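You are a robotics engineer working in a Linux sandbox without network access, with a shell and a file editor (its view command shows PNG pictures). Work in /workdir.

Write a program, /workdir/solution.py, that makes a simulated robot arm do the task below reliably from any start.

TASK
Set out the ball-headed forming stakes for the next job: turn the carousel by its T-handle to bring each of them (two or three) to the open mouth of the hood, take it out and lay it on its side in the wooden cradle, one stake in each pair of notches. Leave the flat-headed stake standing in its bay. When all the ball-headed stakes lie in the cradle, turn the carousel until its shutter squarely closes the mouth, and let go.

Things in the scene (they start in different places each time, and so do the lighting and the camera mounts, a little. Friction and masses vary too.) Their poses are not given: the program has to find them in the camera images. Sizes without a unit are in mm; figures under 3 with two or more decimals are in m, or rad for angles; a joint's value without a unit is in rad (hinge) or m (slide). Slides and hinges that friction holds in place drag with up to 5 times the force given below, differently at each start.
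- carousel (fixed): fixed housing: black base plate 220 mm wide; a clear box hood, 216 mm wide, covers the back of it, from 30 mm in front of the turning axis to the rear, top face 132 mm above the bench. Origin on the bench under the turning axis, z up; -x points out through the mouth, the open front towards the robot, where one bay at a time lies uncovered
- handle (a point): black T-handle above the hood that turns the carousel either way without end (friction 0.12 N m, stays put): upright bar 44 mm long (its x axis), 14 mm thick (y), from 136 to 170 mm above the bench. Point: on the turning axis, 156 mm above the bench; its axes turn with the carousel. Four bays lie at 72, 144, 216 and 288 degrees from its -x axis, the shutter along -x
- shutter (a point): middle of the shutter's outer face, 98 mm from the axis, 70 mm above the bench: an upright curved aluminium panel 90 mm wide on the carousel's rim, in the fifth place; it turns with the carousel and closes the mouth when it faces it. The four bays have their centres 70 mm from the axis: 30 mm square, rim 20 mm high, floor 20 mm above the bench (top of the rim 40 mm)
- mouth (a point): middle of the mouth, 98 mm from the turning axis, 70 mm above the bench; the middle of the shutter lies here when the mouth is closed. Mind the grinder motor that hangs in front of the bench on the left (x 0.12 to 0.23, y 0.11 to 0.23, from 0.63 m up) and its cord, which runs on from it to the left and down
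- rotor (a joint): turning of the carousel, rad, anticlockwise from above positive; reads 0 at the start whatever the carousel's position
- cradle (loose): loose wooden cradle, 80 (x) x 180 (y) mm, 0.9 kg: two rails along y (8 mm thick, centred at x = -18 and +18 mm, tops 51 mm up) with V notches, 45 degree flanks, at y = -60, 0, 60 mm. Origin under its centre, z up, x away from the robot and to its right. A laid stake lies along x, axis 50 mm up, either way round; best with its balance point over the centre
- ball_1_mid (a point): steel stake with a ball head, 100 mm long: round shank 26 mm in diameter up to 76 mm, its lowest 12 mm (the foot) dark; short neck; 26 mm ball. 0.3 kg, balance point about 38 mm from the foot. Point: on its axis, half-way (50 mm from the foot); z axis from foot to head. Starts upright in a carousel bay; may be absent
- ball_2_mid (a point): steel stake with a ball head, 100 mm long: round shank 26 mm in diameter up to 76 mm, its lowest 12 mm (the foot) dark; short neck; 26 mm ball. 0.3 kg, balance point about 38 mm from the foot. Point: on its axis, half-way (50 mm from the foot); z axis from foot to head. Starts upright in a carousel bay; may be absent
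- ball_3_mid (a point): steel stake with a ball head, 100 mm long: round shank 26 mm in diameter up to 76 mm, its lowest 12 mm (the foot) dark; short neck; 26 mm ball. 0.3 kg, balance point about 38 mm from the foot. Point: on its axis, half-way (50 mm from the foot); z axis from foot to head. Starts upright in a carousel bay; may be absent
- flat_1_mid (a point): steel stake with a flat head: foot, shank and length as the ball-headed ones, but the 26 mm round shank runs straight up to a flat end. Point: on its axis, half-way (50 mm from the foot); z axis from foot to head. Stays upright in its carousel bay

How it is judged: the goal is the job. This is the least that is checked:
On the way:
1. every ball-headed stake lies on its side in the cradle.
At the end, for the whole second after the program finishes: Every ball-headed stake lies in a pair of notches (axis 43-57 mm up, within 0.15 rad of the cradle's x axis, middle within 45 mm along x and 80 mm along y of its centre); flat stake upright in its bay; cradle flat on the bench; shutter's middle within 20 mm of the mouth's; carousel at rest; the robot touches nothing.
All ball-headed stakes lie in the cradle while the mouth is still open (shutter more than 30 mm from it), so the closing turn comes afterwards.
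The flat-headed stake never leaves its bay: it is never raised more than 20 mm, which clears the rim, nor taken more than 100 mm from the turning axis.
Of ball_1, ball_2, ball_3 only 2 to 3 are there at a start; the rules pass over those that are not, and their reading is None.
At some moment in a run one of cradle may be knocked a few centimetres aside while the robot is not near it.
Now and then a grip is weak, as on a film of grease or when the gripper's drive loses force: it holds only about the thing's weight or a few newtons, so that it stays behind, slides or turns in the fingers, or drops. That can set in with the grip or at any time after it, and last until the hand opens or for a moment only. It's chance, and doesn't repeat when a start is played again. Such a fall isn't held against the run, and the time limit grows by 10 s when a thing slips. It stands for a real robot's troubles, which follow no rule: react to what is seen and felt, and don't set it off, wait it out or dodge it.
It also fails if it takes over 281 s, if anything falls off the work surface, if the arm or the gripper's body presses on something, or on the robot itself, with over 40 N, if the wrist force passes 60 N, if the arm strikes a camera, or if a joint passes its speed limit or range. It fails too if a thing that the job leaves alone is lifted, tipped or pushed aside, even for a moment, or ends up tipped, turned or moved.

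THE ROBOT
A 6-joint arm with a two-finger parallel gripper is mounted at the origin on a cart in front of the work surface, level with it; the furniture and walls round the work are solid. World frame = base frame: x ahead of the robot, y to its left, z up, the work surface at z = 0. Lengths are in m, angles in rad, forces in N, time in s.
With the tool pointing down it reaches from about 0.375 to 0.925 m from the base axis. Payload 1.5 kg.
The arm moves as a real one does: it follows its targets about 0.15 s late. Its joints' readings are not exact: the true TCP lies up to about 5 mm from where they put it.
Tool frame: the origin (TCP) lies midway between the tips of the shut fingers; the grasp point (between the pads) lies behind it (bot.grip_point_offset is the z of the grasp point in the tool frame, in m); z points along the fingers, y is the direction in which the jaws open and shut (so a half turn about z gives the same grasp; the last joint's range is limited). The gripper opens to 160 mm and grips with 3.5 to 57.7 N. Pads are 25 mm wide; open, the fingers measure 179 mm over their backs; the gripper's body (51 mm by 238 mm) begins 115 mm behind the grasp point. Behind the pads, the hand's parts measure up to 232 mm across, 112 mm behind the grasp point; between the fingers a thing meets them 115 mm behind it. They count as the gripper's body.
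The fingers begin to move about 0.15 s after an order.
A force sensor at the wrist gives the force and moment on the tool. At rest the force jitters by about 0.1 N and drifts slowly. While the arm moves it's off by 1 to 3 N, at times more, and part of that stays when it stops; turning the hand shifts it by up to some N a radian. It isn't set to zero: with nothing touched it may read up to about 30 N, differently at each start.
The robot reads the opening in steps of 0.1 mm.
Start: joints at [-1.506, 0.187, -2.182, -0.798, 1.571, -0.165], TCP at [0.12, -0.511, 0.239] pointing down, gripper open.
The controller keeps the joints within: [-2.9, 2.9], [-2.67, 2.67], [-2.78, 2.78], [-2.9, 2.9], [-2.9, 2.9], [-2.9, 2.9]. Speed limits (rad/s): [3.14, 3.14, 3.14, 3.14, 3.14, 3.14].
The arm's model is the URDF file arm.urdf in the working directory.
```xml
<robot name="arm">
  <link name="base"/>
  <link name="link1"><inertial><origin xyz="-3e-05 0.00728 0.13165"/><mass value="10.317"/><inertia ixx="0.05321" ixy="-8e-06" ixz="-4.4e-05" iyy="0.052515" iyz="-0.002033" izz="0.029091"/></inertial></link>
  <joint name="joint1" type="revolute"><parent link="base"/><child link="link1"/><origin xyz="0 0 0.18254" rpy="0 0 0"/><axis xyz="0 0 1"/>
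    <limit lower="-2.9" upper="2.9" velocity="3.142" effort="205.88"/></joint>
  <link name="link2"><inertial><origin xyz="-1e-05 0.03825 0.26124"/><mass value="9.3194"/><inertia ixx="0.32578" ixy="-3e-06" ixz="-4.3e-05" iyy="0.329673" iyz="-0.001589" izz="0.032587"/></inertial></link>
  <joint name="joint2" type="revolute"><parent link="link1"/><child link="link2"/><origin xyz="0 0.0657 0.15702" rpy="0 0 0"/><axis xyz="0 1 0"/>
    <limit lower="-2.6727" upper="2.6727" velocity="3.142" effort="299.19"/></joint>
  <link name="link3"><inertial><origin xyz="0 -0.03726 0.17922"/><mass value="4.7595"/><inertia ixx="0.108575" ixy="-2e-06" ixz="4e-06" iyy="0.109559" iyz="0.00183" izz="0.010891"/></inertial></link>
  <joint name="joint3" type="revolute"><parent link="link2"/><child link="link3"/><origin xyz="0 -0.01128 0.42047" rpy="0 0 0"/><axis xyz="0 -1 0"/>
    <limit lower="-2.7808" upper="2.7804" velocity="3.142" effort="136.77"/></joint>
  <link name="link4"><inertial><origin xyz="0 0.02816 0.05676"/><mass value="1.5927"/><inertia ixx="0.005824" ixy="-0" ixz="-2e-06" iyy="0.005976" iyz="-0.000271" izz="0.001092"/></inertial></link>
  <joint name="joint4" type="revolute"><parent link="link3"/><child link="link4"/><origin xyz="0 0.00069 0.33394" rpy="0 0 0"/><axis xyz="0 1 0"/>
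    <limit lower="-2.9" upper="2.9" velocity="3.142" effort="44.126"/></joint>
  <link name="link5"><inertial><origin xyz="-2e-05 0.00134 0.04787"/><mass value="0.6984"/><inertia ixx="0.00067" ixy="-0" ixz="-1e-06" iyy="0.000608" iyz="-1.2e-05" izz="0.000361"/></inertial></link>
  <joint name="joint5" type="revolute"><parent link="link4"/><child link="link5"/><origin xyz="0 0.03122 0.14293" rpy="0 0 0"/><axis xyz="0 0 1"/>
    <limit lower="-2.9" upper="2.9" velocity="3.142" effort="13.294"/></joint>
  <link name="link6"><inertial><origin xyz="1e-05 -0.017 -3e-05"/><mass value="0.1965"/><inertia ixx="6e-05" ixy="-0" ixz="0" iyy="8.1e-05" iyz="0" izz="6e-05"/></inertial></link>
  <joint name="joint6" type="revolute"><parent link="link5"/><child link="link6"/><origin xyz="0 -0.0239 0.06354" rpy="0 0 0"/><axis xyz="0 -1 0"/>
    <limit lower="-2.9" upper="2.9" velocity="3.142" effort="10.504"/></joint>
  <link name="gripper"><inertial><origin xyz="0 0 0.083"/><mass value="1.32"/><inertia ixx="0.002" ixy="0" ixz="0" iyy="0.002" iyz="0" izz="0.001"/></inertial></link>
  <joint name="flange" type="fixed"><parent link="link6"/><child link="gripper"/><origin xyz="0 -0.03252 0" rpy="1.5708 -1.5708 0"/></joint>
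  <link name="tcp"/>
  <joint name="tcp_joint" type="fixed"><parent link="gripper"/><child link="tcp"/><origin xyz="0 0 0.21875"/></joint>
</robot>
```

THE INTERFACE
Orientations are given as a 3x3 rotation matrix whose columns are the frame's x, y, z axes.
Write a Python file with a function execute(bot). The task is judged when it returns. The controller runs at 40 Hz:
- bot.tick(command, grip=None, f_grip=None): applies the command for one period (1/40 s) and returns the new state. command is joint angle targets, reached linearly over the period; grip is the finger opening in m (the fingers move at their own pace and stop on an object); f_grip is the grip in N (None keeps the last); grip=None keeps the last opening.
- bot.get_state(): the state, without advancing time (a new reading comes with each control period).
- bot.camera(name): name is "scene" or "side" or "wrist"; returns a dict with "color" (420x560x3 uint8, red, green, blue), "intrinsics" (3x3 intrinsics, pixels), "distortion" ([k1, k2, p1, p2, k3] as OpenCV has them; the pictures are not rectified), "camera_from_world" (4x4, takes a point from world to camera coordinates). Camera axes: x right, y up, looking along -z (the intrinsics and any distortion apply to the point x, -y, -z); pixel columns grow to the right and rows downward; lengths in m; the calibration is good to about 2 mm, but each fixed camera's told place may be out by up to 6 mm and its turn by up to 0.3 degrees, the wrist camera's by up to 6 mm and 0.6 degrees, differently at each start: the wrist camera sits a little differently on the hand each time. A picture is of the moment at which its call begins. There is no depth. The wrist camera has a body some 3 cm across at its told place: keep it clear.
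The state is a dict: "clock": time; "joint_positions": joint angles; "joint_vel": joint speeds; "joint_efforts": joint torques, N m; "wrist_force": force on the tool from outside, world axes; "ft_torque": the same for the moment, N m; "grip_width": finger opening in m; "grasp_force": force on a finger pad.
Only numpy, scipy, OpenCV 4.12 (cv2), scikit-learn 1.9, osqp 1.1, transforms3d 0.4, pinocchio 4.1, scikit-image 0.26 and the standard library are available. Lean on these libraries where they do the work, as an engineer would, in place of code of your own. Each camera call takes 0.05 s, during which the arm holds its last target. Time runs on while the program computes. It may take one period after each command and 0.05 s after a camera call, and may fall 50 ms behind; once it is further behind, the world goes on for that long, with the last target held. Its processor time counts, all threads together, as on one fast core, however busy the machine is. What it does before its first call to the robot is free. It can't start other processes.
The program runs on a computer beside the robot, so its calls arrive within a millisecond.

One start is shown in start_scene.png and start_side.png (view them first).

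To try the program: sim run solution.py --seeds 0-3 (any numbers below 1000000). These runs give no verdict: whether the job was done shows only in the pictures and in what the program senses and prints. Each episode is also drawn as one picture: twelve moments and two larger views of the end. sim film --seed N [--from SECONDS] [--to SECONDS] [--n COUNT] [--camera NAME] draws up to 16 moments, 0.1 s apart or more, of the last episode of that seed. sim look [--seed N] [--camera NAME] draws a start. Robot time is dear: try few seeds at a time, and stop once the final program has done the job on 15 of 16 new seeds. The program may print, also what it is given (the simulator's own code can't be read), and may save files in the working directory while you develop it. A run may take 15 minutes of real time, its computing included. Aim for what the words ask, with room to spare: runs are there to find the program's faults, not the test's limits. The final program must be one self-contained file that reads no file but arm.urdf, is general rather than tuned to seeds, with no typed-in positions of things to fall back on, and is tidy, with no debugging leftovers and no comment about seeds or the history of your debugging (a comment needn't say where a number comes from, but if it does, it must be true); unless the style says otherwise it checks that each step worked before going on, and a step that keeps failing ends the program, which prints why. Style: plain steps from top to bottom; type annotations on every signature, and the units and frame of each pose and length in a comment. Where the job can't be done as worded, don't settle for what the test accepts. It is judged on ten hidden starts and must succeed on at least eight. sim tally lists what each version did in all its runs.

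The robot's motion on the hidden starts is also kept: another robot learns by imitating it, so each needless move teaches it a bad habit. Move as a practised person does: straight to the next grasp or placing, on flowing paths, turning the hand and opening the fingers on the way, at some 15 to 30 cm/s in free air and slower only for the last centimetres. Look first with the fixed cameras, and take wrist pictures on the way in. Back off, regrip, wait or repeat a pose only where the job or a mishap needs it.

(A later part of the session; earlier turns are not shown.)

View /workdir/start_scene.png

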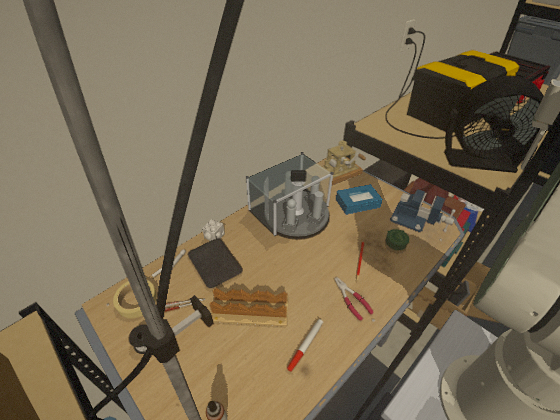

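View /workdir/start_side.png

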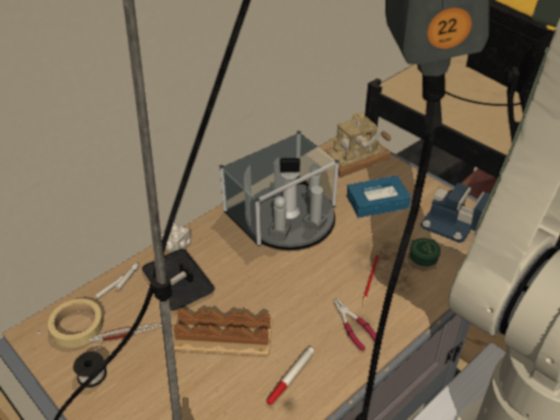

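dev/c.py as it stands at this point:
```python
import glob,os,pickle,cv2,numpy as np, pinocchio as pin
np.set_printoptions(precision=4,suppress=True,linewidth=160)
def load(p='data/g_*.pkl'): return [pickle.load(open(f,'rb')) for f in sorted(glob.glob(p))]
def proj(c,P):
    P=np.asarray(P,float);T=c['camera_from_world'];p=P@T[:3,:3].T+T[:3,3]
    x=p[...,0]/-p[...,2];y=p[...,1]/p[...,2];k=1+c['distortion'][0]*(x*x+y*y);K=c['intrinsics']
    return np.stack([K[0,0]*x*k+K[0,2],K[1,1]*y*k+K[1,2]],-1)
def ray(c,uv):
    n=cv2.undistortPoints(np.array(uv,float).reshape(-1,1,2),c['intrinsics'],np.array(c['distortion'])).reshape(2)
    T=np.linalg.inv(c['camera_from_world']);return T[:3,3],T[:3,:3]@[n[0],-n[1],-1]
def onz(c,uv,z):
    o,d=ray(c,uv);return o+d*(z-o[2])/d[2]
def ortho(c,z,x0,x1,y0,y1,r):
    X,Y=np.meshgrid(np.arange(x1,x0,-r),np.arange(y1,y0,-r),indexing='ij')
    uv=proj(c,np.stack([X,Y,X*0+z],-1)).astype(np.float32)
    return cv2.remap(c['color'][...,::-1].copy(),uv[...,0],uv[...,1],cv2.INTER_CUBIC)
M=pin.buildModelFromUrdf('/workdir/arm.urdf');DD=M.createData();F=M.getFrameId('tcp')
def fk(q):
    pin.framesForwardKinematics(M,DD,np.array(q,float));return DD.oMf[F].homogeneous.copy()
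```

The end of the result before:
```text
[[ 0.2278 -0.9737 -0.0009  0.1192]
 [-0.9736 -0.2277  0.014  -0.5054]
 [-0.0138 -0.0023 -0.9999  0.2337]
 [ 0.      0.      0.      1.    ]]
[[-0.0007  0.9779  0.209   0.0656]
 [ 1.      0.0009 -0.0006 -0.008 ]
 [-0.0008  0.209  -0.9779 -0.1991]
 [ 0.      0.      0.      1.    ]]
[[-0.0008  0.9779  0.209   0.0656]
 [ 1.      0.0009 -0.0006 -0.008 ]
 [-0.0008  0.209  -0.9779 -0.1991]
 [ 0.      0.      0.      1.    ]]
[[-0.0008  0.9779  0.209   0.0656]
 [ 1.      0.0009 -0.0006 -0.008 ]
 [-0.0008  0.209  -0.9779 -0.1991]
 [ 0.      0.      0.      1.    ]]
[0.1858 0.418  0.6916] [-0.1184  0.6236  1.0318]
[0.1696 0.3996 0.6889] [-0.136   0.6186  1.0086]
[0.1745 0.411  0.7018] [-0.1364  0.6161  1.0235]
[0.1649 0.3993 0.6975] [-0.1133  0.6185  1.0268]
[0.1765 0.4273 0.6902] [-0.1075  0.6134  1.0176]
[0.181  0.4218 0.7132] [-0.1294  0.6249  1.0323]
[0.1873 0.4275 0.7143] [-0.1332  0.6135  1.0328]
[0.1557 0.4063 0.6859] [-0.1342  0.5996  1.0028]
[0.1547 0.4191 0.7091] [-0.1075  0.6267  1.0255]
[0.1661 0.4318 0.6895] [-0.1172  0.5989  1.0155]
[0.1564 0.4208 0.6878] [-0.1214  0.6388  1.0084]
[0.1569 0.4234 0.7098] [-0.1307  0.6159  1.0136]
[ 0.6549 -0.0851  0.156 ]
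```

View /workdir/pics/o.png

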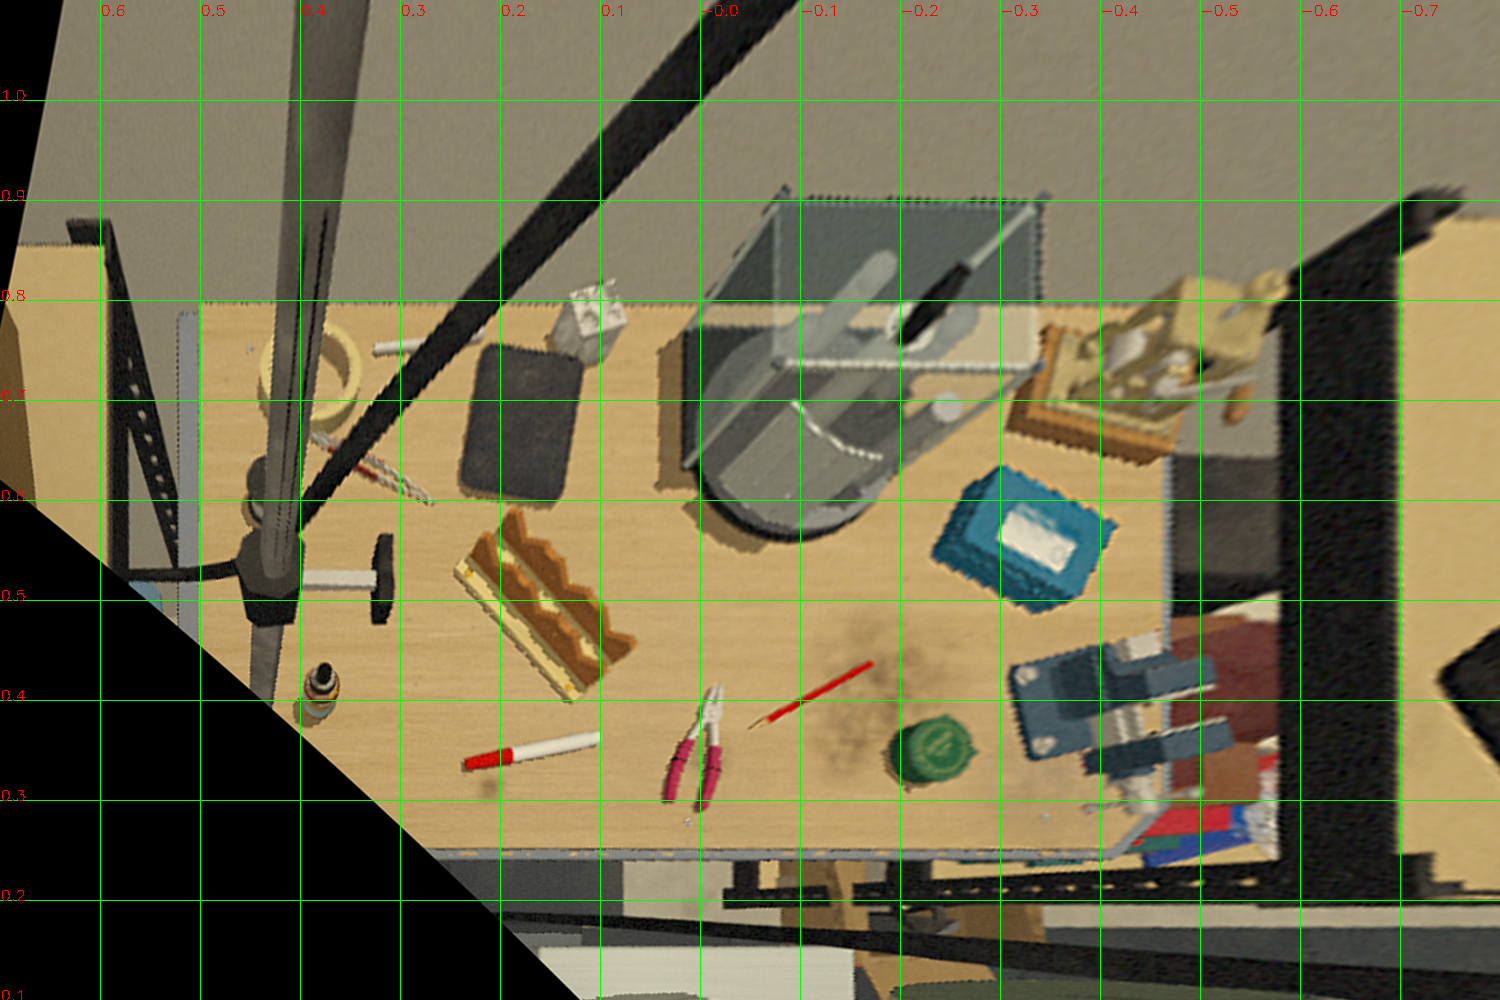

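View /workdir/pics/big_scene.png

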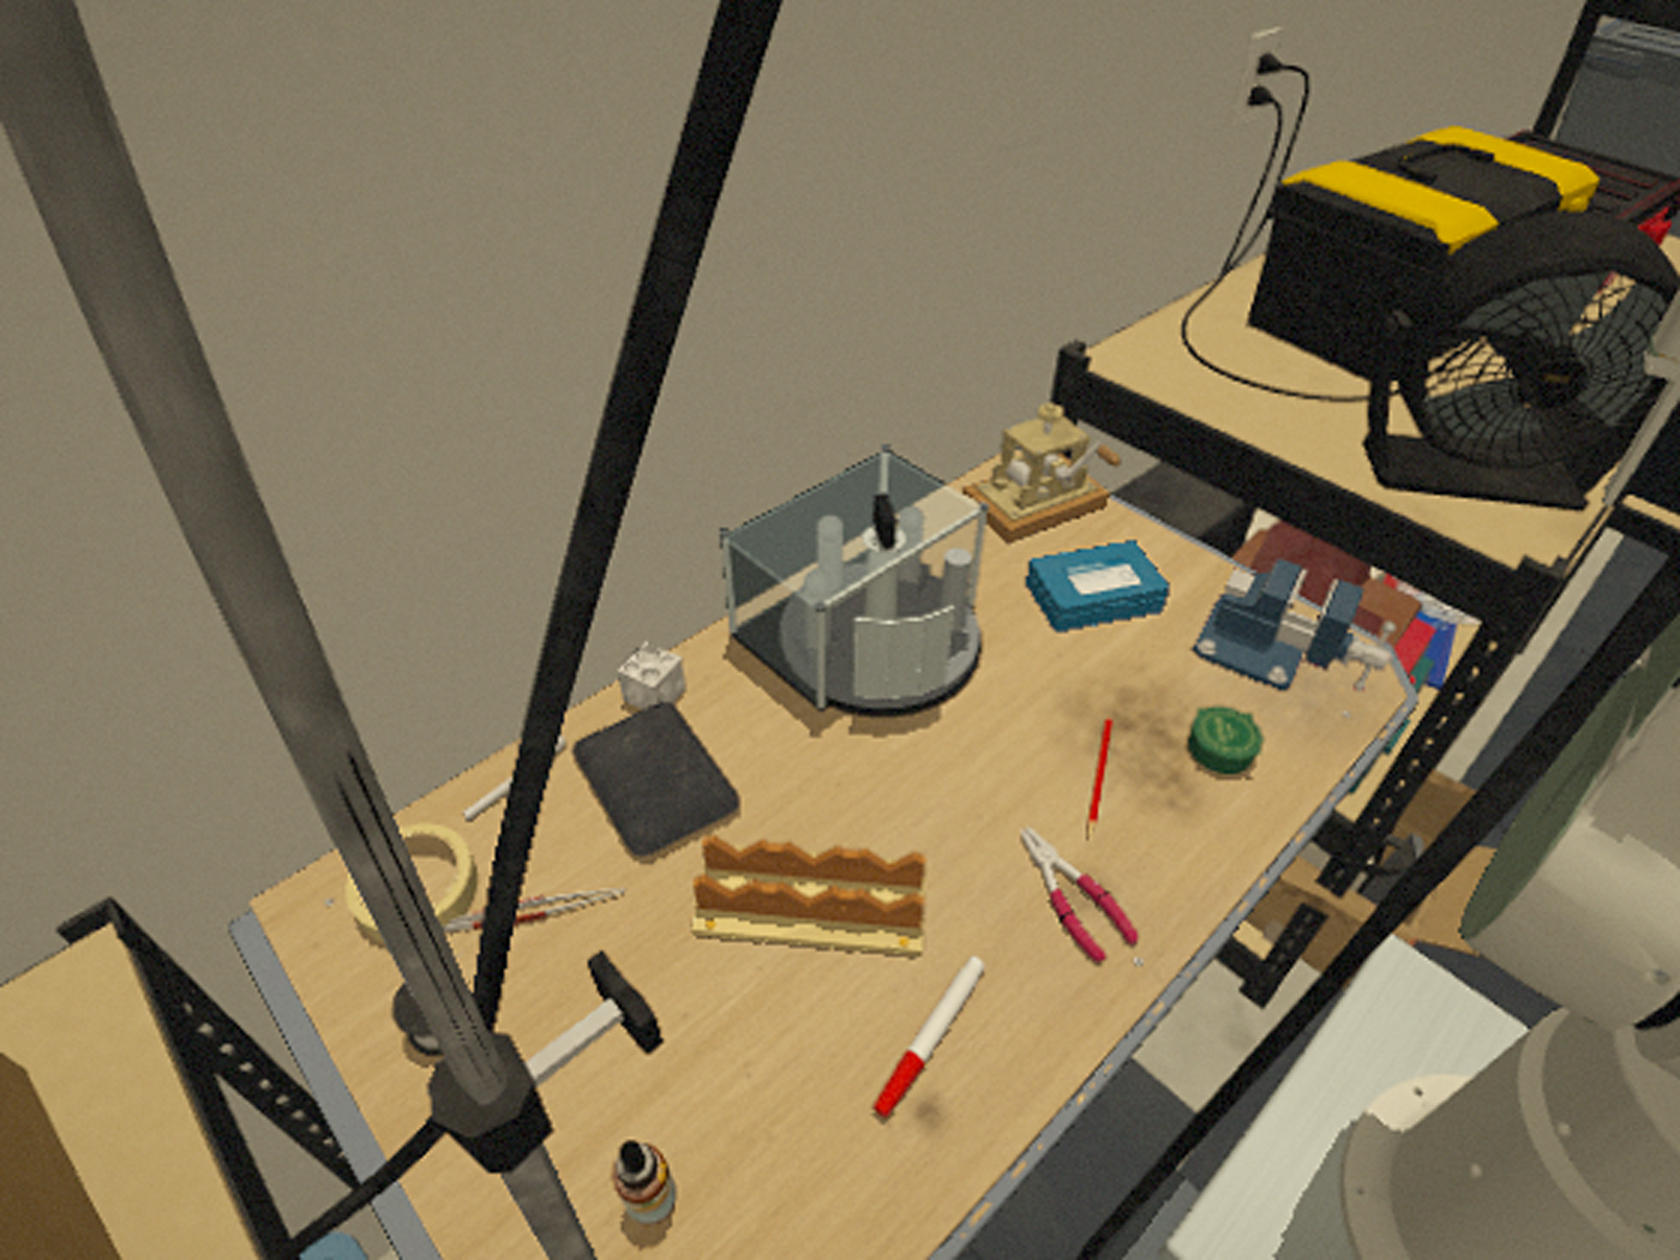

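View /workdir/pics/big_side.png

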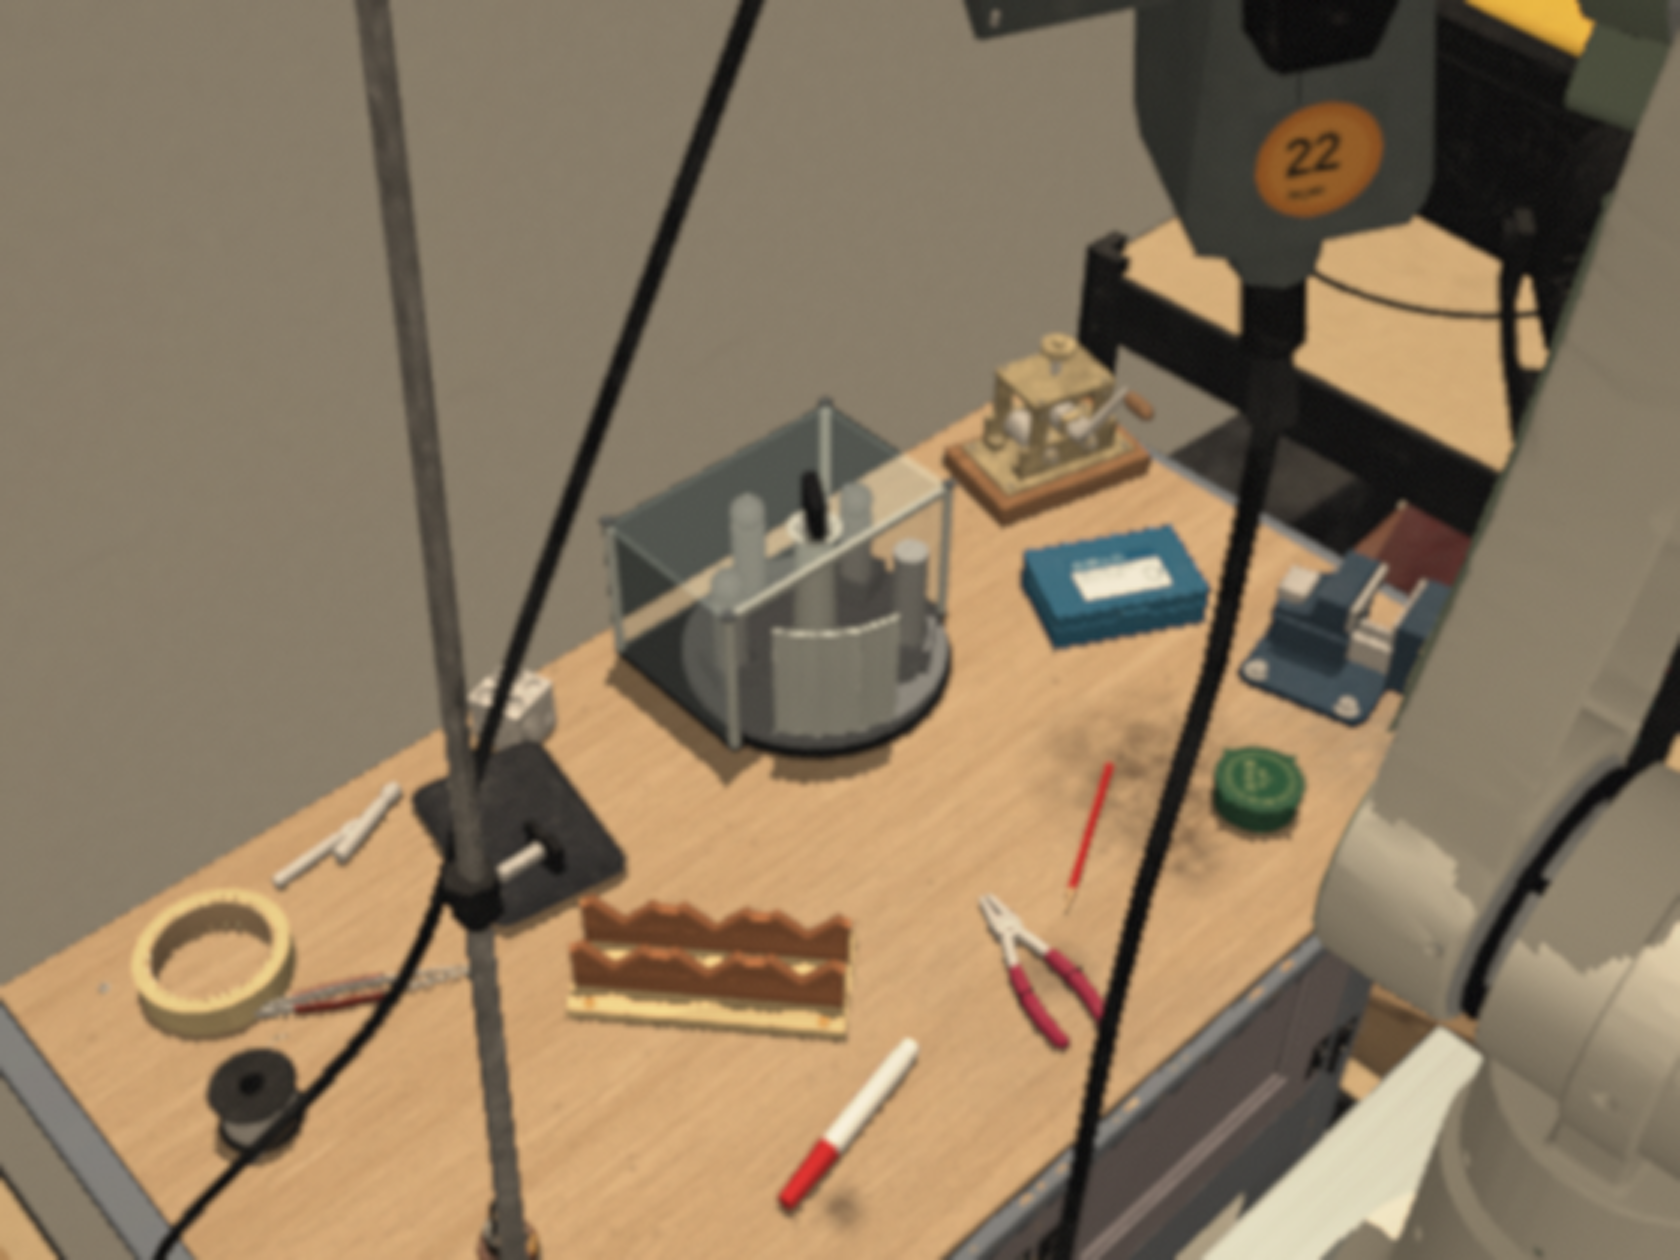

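```bash
cd /workdir; cat > dev/t.py <<'E'
from c import *
D=load();d=D[0]
def tri(obs):
    A=np.zeros((3,3));b=np.zeros(3)
    for c,uv in obs:
        o,r=ray(c,uv);r/=np.linalg.norm(r);P=np.eye(3)-np.outer(r,r);A+=P;b+=P@o
    p=np.linalg.solve(A,b);return p,[np.round(proj(c,p)-uv,1) for c,uv in obs]
S=lambda u,v:(d['scene'],np.array([u,v])/3-1/3)
I=lambda u,v:(d['side'],np.array([u,v])/3-1/3)
print('clamp',tri([S(490,1100),I(472,897)]))
print('knob',tri([S(625,1000),I(548,848)]))
print('shelf post',tri([S(1072,350),I(1108,243)]))
print('hood rl',tri([S(725,533),I(607,522)]))
print('hood rr',tri([S(886,450),I(826,403)]))
print('hood fl',tri([S(821,606),I(728,617)]))
print('hood fr',tri([S(983,508),I(948,485)]))
print('mill',tri([S(1050,412),I(1058,345)]))
# cord: side-picture points against the scene-picture polyline
def curve(pts_side,pts_scene):
    L=np.vstack([np.linspace(a,b,200) for a,b in zip(pts_scene[:-1],pts_scene[1:])])
    for p in pts_side:
        best=min((tri([S(*l),I(*p)]) for l in L[::2]),key=lambda t:np.abs(t[1]).sum())
        print(p,best)
print('cord');curve([(1272,300),(1262,430),(1225,610),(1165,830),(1115,1020),(1075,1250)],[(1680,590),(1560,730),(1400,900),(1250,1065),(1095,1255)])
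print('pole');curve([(372,10),(420,400),(462,750),(490,1000),(515,1250)],[(20,10),(270,600),(490,1100),(565,1255)])
print('cable');curve([(752,5),(640,320),(500,720)],[(750,5),(620,430),(530,750),(485,1020)])
W=lambda u,v:(d['wrist'],np.array([u,v],float))
print('shelf front post',tri([W(205,160),S(1545,575)]))
print('fan foot',tri([W(40,100),S(1380,480)]))
for z in (.2,.3,.4,.5): print('outlet',onz(*S(1265,65),z))
E
python dev/t.py; sim look --seed 0 --camera overview;  sim look --seed 0 --camera wrist
```

```text
clamp (array([0.2797, 0.4205, 0.497 ]), [array([1.8, 0.8]), array([-1. , -0.5])])
knob (array([0.2773, 0.3892, 0.5   ]), [array([2.2, 0.5]), array([-1.3, -0.3])])
shelf post (array([ 0.8206, -0.6093,  0.0722]), [array([0., 0.]), array([-0., -0.])])
hood rl (array([0.774 , 0.0057, 0.124 ]), [array([ 0.7, -0. ]), array([-0.9,  0.1])])
hood rr (array([ 0.8182, -0.2556,  0.075 ]), [array([0.2, 0.2]), array([-0.3, -0.3])])
hood fl (array([ 0.7019, -0.0474,  0.0451]), [array([-0., -0.]), array([0. , 0.1])])
hood fr (array([ 0.6661, -0.2436,  0.0844]), [array([-0. , -0.1]), array([0.1, 0.1])])
mill (array([ 0.7308, -0.4406,  0.0877]), [array([0., 0.]), array([-0. , -0.1])])
cord
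(1272, 300) (array([0.181, 0.144, 0.6  ]), [array([ 28.4, -82.9]), array([-13.6,  52.8])])
(1262, 430) (array([0.1777, 0.1296, 0.5648]), [array([  8.7, -44.6]), array([-4.4, 30.1])])
(1225, 610) (array([0.1663, 0.1525, 0.5417]), [array([0., 0.]), array([-0., -0.])])
(1165, 830) (array([0.1728, 0.1544, 0.4131]), [array([-0. ,  0.1]), array([ 0., -0.])])
(1115, 1020) (array([0.1782, 0.1581, 0.2766]), [array([-0.1,  0.1]), array([ 0.1, -0.1])])
(1075, 1250) (array([0.1799, 0.1559, 0.0627]), [array([-0.1,  0.1]), array([ 0.1, -0.1])])
pole
(372, 10) (array([0.1484, 0.4377, 0.8715]), [array([67. , -5.4]), array([62.6,  8.8])])
(420, 400) (array([0.3033, 0.3999, 0.6811]), [array([ 19.6, -23.3]), array([-5.7,  7.1])])
(462, 750) (array([0.2742, 0.4159, 0.5726]), [array([-0.1, -0.1]), array([0., 0.])])
(490, 1000) (array([0.2691, 0.4256, 0.4513]), [array([0., 0.]), array([-0., -0.])])
(515, 1250) (array([0.3241, 0.425 , 0.2123]), [array([12.7,  4.2]), array([-11.9,  -4.1])])
cable
(752, 5) (array([0.5777, 0.0631, 0.5985]), [array([22. , -3.7]), array([-21.7,   3.6])])
(640, 320) (array([0.3289, 0.2969, 0.6567]), [array([9.8, 0.6]), array([-4.9, -0.1])])
(500, 720) (array([0.2849, 0.3944, 0.5633]), [array([0., 0.]), array([-0., -0.])])
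shelf front post (array([ 0.2133, -0.5321,  0.1107]), [array([0.5, 0.2]), array([-0.2, -0.1])])
fan foot (array([ 0.3882, -0.5538,  0.1135]), [array([-3.2, -1.2]), array([0.4, 0.7])])
outlet [ 1.1495 -1.6759  0.2   ]
outlet [ 0.9535 -1.25    0.3   ]
outlet [ 0.7574 -0.824   0.4   ]
outlet [ 0.5614 -0.3981  0.5   ]
picture: /workdir/pics/look_3.png
refused: cameras: scene, side, wrist
```

```bash
cd /workdir; cat > dev/ex1.py <<'E'
import numpy as np, pickle, pinocchio as pin
from scipy.spatial.transform import Rotation as Ro
M=pin.buildModelFromUrdf('arm.urdf');DD=M.createData();F=M.getFrameId('tcp')
def fk(q):
    pin.framesForwardKinematics(M,DD,q);return DD.oMf[F].copy()
def ik(p,R,q):
    q=q.copy();T=pin.SE3(R,np.array(p,float))
    for i in range(200):
        e=pin.log6(fk(q).actInv(T)).vector
        if np.linalg.norm(e)<1e-6:break
        d=np.linalg.lstsq(pin.computeFrameJacobian(M,DD,q,F),e,rcond=1e-3)[0];q+=d*min(1,.2/np.abs(d).max())
    return q
def ori(yaw,tilt,roll=0):
    return (Ro.from_euler('z',yaw)*Ro.from_euler('y',np.pi-tilt)*Ro.from_euler('z',np.pi+roll)).as_matrix()
POSES=[((0.25,-0.40,0.33),(-0.9,0,0)),((0.42,-0.2,0.33),(-0.3,0.5,0)),((0.50,-0.12,0.25),(-0.1,0.5,0)),((0.58,-0.09,0.24),(-0.1,0.25,0)),((0.65,-0.09,0.23),(-0.1,0,0)),
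 ((0.53,-0.09,0.20),(0,0.6,0)),((0.50,-0.09,0.14),(0,0.65,0)),((0.50,-0.12,0.14),(0.5,0.7,0)),((0.50,-0.12,0.16),(0.5,0.7,2.6)),((0.50,-0.05,0.22),(1.4,0.7,1.3)),((0.48,-0.05,0.28),(2.0,1.0,0.5)),((0.48,-0.05,0.30),(2.4,1.1,0.3))]
def execute(bot):
    q=bot.get_state()['joint_positions'].copy();L=[];S=[]
    for k,(p,o) in enumerate(POSES):
        g=ik(p,ori(*o),q);n=int(40*max(1.,np.abs(g-q).max()/0.9))
        for i in range(1,n+1):
            s=i/n;s=s*s*(3-2*s);c=q+(g-q)*s;L.append((c,bot.tick(c,grip=0.16 if k<2 else 0.05 if k<8 else 0.026)))
        q=g
        for i in range(16):L.append((q,bot.tick(q)))
        S.append({'state':bot.get_state(),'cmd':q,**{n:bot.camera(n) for n in('wrist','scene','side')}})
    pickle.dump((L,S),open('data/ex1.pkl','wb'))
if __name__=='__main__':
    np.set_printoptions(precision=3,suppress=True,linewidth=160)
    q=np.array([-1.506, 0.187, -2.182, -0.798, 1.571, -0.165])
    for p,o in POSES:
        q=ik(p,ori(*o),q);fk(q);print(q,DD.oMi[3].translation,DD.oMi[4].translation,DD.oMi[6].translation)
E
python dev/ex1.py
```

```text
[-1.196 -0.094 -2.141 -0.476  1.571 -0.296] [0.036 0.057 0.758] [ 0.145 -0.219  0.605] [ 0.25  -0.4    0.581]
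[-0.762 -0.117 -2.663 -1.43   1.786 -0.412] [0.002 0.073 0.757] [ 0.138 -0.056  0.481] [ 0.305 -0.164  0.551]
[-0.509  0.374 -2.66  -1.928  1.763 -0.363] [ 0.161 -0.027  0.731] [ 0.192 -0.044  0.399] [ 0.38  -0.108  0.471]
[-0.328  0.32  -2.256 -1.249  1.627 -0.221] [0.143 0.009 0.739] [ 0.313 -0.048  0.457] [ 0.518 -0.084  0.483]
[-0.27   0.457 -1.8   -0.686  1.571 -0.17 ] [0.193 0.003 0.717] [ 0.443 -0.065  0.505] [ 0.65  -0.09   0.481]
[-0.462  0.777 -2.654 -2.41   1.825 -0.39 ] [ 0.288 -0.083  0.639] [ 0.203 -0.04   0.319] [ 0.388 -0.09   0.407]
[-0.516  1.217 -2.693 -2.924  1.874 -0.424] [ 0.37  -0.147  0.485] [ 0.168 -0.032  0.245] [ 0.348 -0.09   0.34 ]
[-0.754  0.894 -2.667 -2.247  2.23  -1.166] [ 0.276 -0.185  0.603] [ 0.177 -0.091  0.298] [ 0.358 -0.198  0.332]
[-0.754  0.796 -2.677 -2.159  2.23   1.434] [ 0.256 -0.166  0.634] [ 0.177 -0.091  0.318] [ 0.358 -0.198  0.352]
[-0.613  0.231 -2.179 -0.493  2.192 -0.825] [ 0.11  -0.011  0.749] [ 0.293 -0.139  0.5  ] [ 0.472 -0.21   0.412]
[-0.561  0.469 -1.476  0.542  2.05  -2.301] [ 0.19  -0.055  0.715] [ 0.453 -0.22   0.592] [ 0.568 -0.242  0.416]
[-0.44   0.679 -1.072  0.901  1.839 -2.701] [ 0.262 -0.063  0.667] [ 0.56  -0.203  0.607] [ 0.645 -0.201  0.414]
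```

```bash
cd /workdir; python - <<'E'
import re
s=open('dev/ex1.py').read()
a=s.index('POSES=');b=s.index('def execute')
s=s[:a]+'''POSES=[((0.30,-0.42,0.31),(-0.9,0,0)),((0.50,-0.25,0.28),(-0.3,0.3,0)),((0.56,-0.14,0.25),(-0.1,0.35,0)),((0.65,-0.09,0.23),(-0.1,0,0)),
 ((0.56,-0.09,0.19),(0,0.5,0)),((0.54,-0.12,0.14),(0.6,0.7,0)),((0.54,-0.12,0.16),(0.6,0.7,3.14)),((0.50,-0.05,0.22),(1.4,0.7,1.3)),((0.48,-0.05,0.28),(2.0,1.0,0.5)),((0.48,-0.05,0.30),(2.4,1.1,0.3))]
'''+s[b:]
s=s.replace("0.05 if k<8","0.05 if k<6")
open('dev/ex1.py','w').write(s)
E
python dev/ex1.py; sim run dev/ex1.py --seeds 1 --film; ls pics
```

```text
[-1.119  0.042 -2.079 -0.55   1.571 -0.219] [0.057 0.008 0.76 ] [ 0.182 -0.248  0.585] [ 0.3   -0.42   0.561]
[-0.673  0.175 -2.326 -1.211  1.679 -0.357] [ 0.091 -0.003  0.754] [ 0.248 -0.127  0.486] [ 0.429 -0.228  0.52 ]
[-0.452  0.314 -2.358 -1.432  1.689 -0.333] [ 0.141 -0.008  0.739] [ 0.277 -0.073  0.442] [ 0.474 -0.131  0.486]
[-0.27   0.457 -1.8   -0.686  1.571 -0.17 ] [0.193 0.003 0.717] [ 0.443 -0.065  0.505] [ 0.65  -0.09   0.481]
[-0.406  0.657 -2.522 -2.073  1.761 -0.361] [ 0.257 -0.051  0.673] [ 0.246 -0.046  0.339] [ 0.44  -0.09   0.411]
[-0.702  0.794 -2.524 -1.968  2.241 -1.226] [ 0.264 -0.152  0.634] [ 0.22  -0.114  0.305] [ 0.406 -0.211  0.332]
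[-0.702  0.713 -2.53  -1.892  2.241  1.914] [ 0.245 -0.136  0.658] [ 0.22  -0.114  0.325] [ 0.406 -0.211  0.352]
[-0.613  0.231 -2.179 -0.493  2.192 -0.825] [ 0.11  -0.011  0.749] [ 0.293 -0.139  0.5  ] [ 0.472 -0.21   0.412]
[-0.561  0.469 -1.476  0.542  2.05  -2.301] [ 0.19  -0.055  0.715] [ 0.453 -0.22   0.592] [ 0.568 -0.242  0.416]
[-0.44   0.679 -1.072  0.901  1.839 -2.701] [ 0.262 -0.063  0.667] [ 0.56  -0.203  0.607] [ 0.645 -0.201  0.414]
seed 1: stopped at 4.78 s: the arm or the gripper's body pressed on something with over 40 N (arm upper on flex_shaft_grinder_c0) (4.78 s)
  peaks (forces smoothed over 0.04 s; joint_speed as a share of its limit): {'wrist_N': 1.83, 'joint_speed': 0.31}
seed 1 drawn, picture: /workdir/pics/film_13_1.png
1 run
big_scene.png
big_side.png
film_13_1.png
look_1.png
look_3.png
m_scene.png
m_side.png
o.png
w.png
```

View /workdir/pics/film_13_1.png

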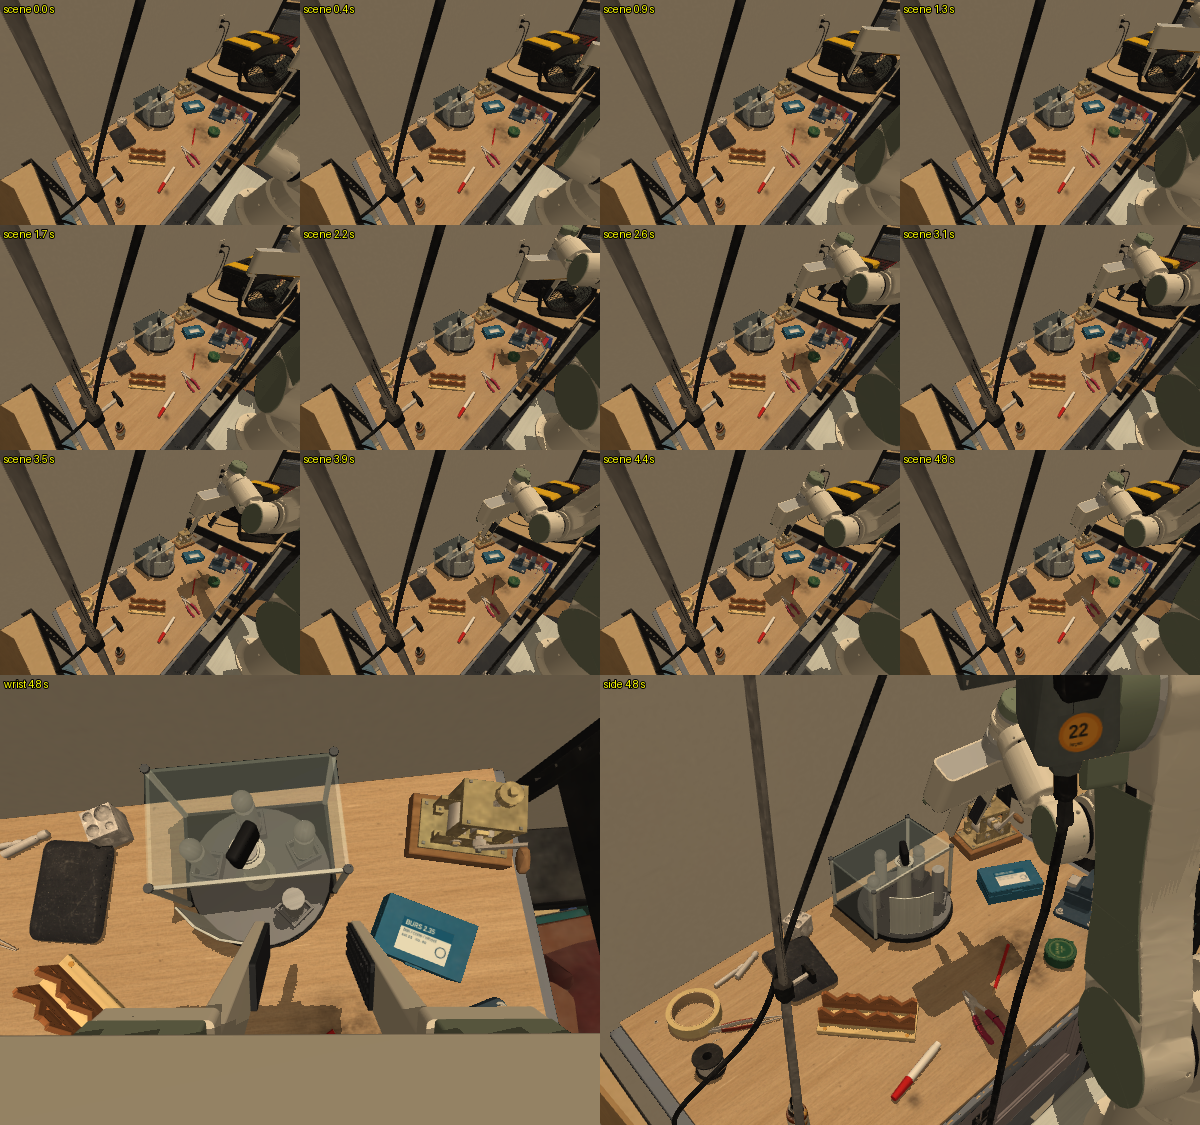

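```bash
cd /workdir; sim film --seed 1 --from 4.2 --to 4.78 --n 2 --camera side; sim film --seed 1 --from 2.6 --to 4.78 --n 2 --camera scene; ls pics; python -c "
import cv2,glob
for f in glob.glob('pics/film*'):print(f,cv2.imread(f).shape)"
```

```text
picture: /workdir/pics/part_0_1.png
picture: /workdir/pics/part_1_1.png
big_scene.png
big_side.png
film_13_1.png
look_1.png
look_3.png
m_scene.png
m_side.png
o.png
part_0_1.png
part_1_1.png
w.png
pics/film_13_1.png (1125, 1200, 3)
```

View /workdir/pics/part_0_1.png

View /workdir/pics/part_1_1.png

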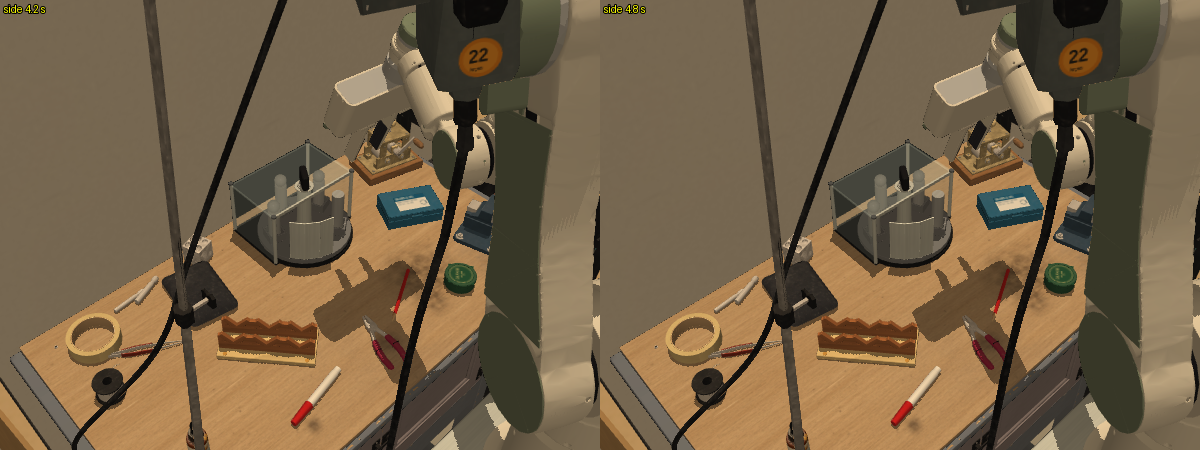

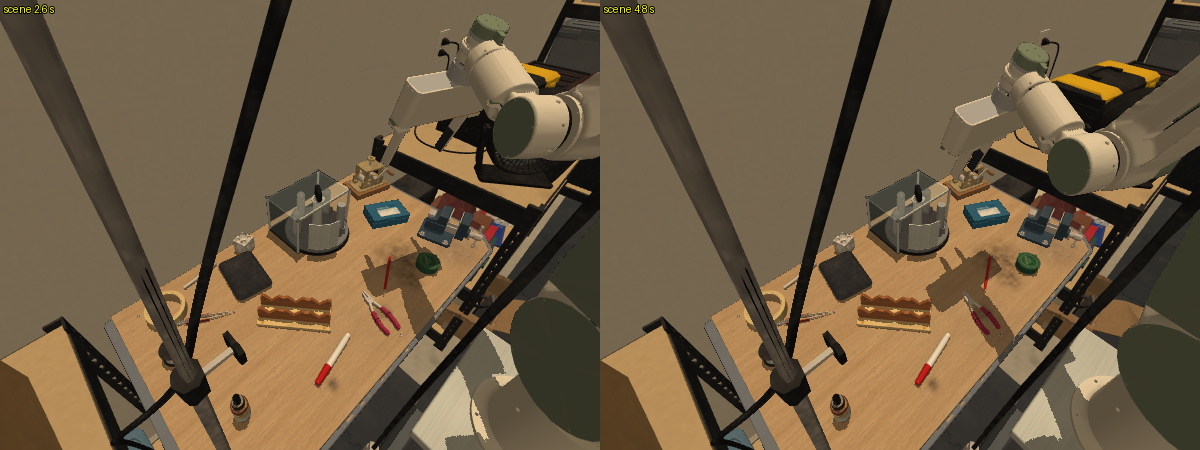

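```bash
cd /workdir; cat > dev/t2.py <<'E'
from c import *
D=load();d=D[0]
q=np.array([-0.452,0.318,-2.364,-1.427,1.689,-0.333]);fk(q)
T2=DD.oMi[2].homogeneous.copy();T4=DD.oMi[4].homogeneous.copy()
s=600/560
im=cv2.imread('pics/part_0_1.png')[:,:600];im2=cv2.imread('pics/part_1_1.png')[:,600:]
out=[]
for img,c in((im,d['side']),(im2,d['scene'])):
    img=cv2.resize(img,None,fx=2,fy=2,interpolation=cv2.INTER_CUBIC)
    def dr(P,col,closed=True):
        cv2.polylines(img,[np.round(proj(c,P)*s*2).astype(np.int32)],closed,col,1)
    a=np.linspace(0,6.283,40)
    for y,col in((.07,(0,0,255)),(.1,(0,255,0)),(.13,(255,0,0))):
        for z,r in((0,.07),(.42,.06)):
            P=np.stack([r*np.cos(a),y+0*a,z+r*np.sin(a),1+0*a],1)@T2.T;dr(P[:,:3],col)
    for y,col in((.07,(0,0,255)),(.09,(0,255,0))):
        P=np.stack([.04*np.cos(a),y+0*a,.04*np.sin(a),1+0*a],1)@T4.T;dr(P[:,:3],col)
    if c is d['side']:
      for z in(.63,.75):dr([(.12,.11,z),(.23,.11,z),(.23,.23,z),(.12,.23,z)],(0,255,255))
    dr([(.175,.157,.6),(.175,.157,.3),(.175,.157,0)],(255,0,255),False)
    out.append(img[:,400:])
cv2.imwrite('pics/a.png',np.hstack(out))
E
python dev/t2.py
```

View /workdir/pics/a.png

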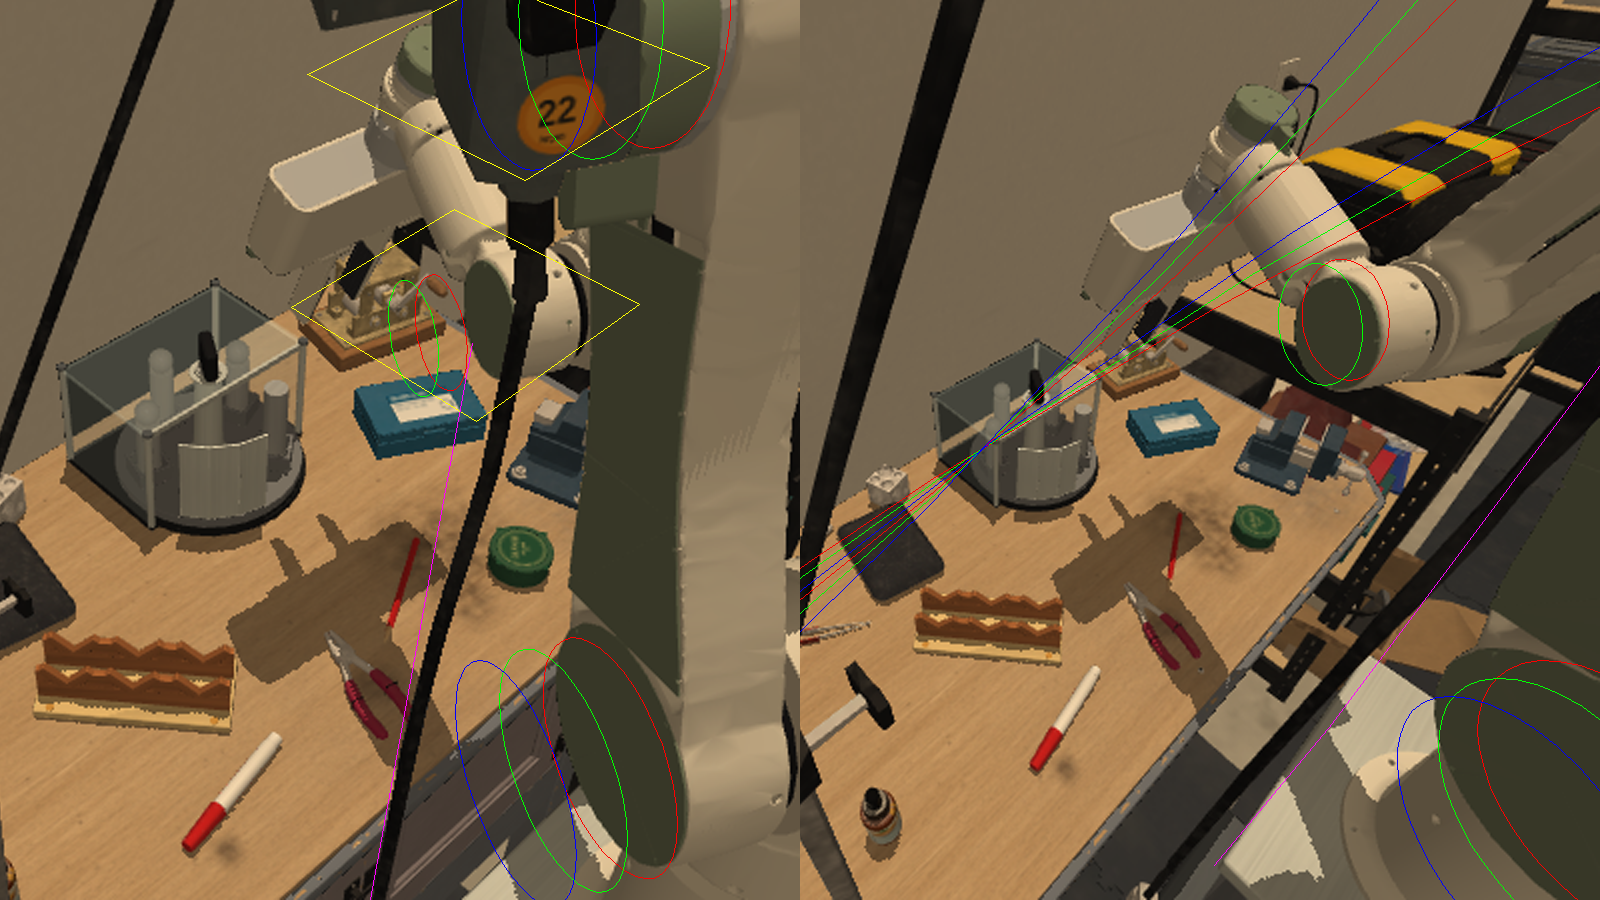

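```bash
cd /workdir; cat > dev/ex2.py <<'E'
import numpy as np, pickle, pinocchio as pin
from scipy.spatial.transform import Rotation as Ro
M=pin.buildModelFromUrdf('arm.urdf');DD=M.createData();F=M.getFrameId('tcp')
def fk(q):
    pin.framesForwardKinematics(M,DD,q);return DD.oMf[F].copy()
def ik(p,R,q):
    q=q.copy();T=pin.SE3(R,np.array(p,float))
    for i in range(200):
        e=pin.log6(fk(q).actInv(T)).vector
        if np.linalg.norm(e)<1e-6:break
        d=np.linalg.lstsq(pin.computeFrameJacobian(M,DD,q,F),e,rcond=1e-3)[0];q+=d*min(1,.2/np.abs(d).max())
    return q
def ori(yaw,tilt,roll=0):
    return (Ro.from_euler('z',yaw)*Ro.from_euler('y',np.pi-tilt)*Ro.from_euler('z',np.pi+roll)).as_matrix()
POSES=[((0.32,-0.42,0.28),(-0.9,0,0)),((0.52,-0.27,0.24),(0.1,0.3,0)),((0.59,-0.17,0.21),(0.4,0.4,0)),((0.55,-0.14,0.15),(0.6,0.7,0)),((0.55,-0.14,0.17),(0.6,0.7,3.14)),((0.58,-0.14,0.19),(0.2,0.6,0))]
def execute(bot):
    q=bot.get_state()['joint_positions'].copy();L=[];S=[]
    def go(g,grip,v=.9,T=1.):
        nonlocal q
        n=int(40*max(T,np.abs(g-q).max()/v))
        for i in range(1,n+1):
            s=i/n;s=s*s*(3-2*s);c=q+(g-q)*s;L.append((c,bot.tick(c,grip=grip)))
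        q=g.copy()
        for i in range(12):L.append((q,bot.tick(q)))
    def snap():
        S.append({'state':bot.get_state(),'cmd':q.copy(),**{n:bot.camera(n) for n in('wrist','scene','side')}})
        pickle.dump((L,S),open('data/ex2.pkl','wb'))
    for k,(p,o) in enumerate(POSES):
        go(ik(p,ori(*o),q),(0.1,.06,.05,.05,.026,0)[k],1.3);snap()
    def probe(j,v,end):
        nonlocal q
        E=[]
        while (end-q[j])*v>0:
            q=q.copy();q[j]+=v/40;s=bot.tick(q);L.append((q,s));E.append(s['joint_efforts'][:2])
            if len(E)>30 and np.abs(E[-1]-np.mean(E[-10:-4],0)).max()>1.0:
                print('touch',s['joint_positions'],np.round(E[-6:],2).tolist());q=q.copy();q[j]-=np.sign(v)*.01
                for i in range(8):L.append((q,bot.tick(q)))
                break
        else: print('free',q)
        snap()
    go(np.array([-.4,.75,-2.2,-2.22,1.57,0]),0)
    go(np.array([-.27,.66,-2.2,-2.22,1.57,0]),0);probe(1,-.014,.42)
    go(np.array([-.27,.85,-2.2,-2.4,1.57,0]),0)
    go(np.array([-.12,.80,-2.2,-2.3,1.57,0]),0);probe(1,-.014,.6)
    go(np.array([-.12,1.05,-2.2,-2.7,1.57,0]),0);probe(0,.03,.1)
if __name__=='__main__':
    np.set_printoptions(precision=3,suppress=True,linewidth=160)
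    q=np.array([-1.506, 0.187, -2.182, -0.798, 1.571, -0.165])
    for p,o in POSES:
        q=ik(p,ori(*o),q);fk(q);print(q,DD.oMi[3].translation,DD.oMi[4].translation,DD.oMi[6].translation)
E
python dev/ex2.py
```

```text
[-1.084  0.116 -2.105 -0.65   1.571 -0.184] [ 0.071 -0.017  0.757] [ 0.196 -0.252  0.555] [ 0.32  -0.42   0.531]
[-0.731  0.308 -2.254 -1.197  1.791 -0.809] [ 0.131 -0.045  0.74 ] [ 0.268 -0.166  0.461] [ 0.446 -0.277  0.48 ]
[-0.569  0.454 -2.246 -1.365  1.898 -0.93 ] [ 0.185 -0.054  0.717] [ 0.305 -0.13   0.415] [ 0.5   -0.208  0.441]
[-0.721  0.734 -2.474 -1.842  2.245 -1.249] [ 0.248 -0.145  0.652] [ 0.231 -0.13   0.318] [ 0.416 -0.231  0.342]
[-0.721  0.658 -2.476 -1.768  2.245  1.891] [ 0.229 -0.129  0.672] [ 0.231 -0.13   0.338] [ 0.416 -0.231  0.362]
[-0.569  0.705 -2.453 -2.044  1.974 -0.674] [ 0.259 -0.101  0.66 ] [ 0.255 -0.097  0.326] [ 0.441 -0.168  0.397]
```

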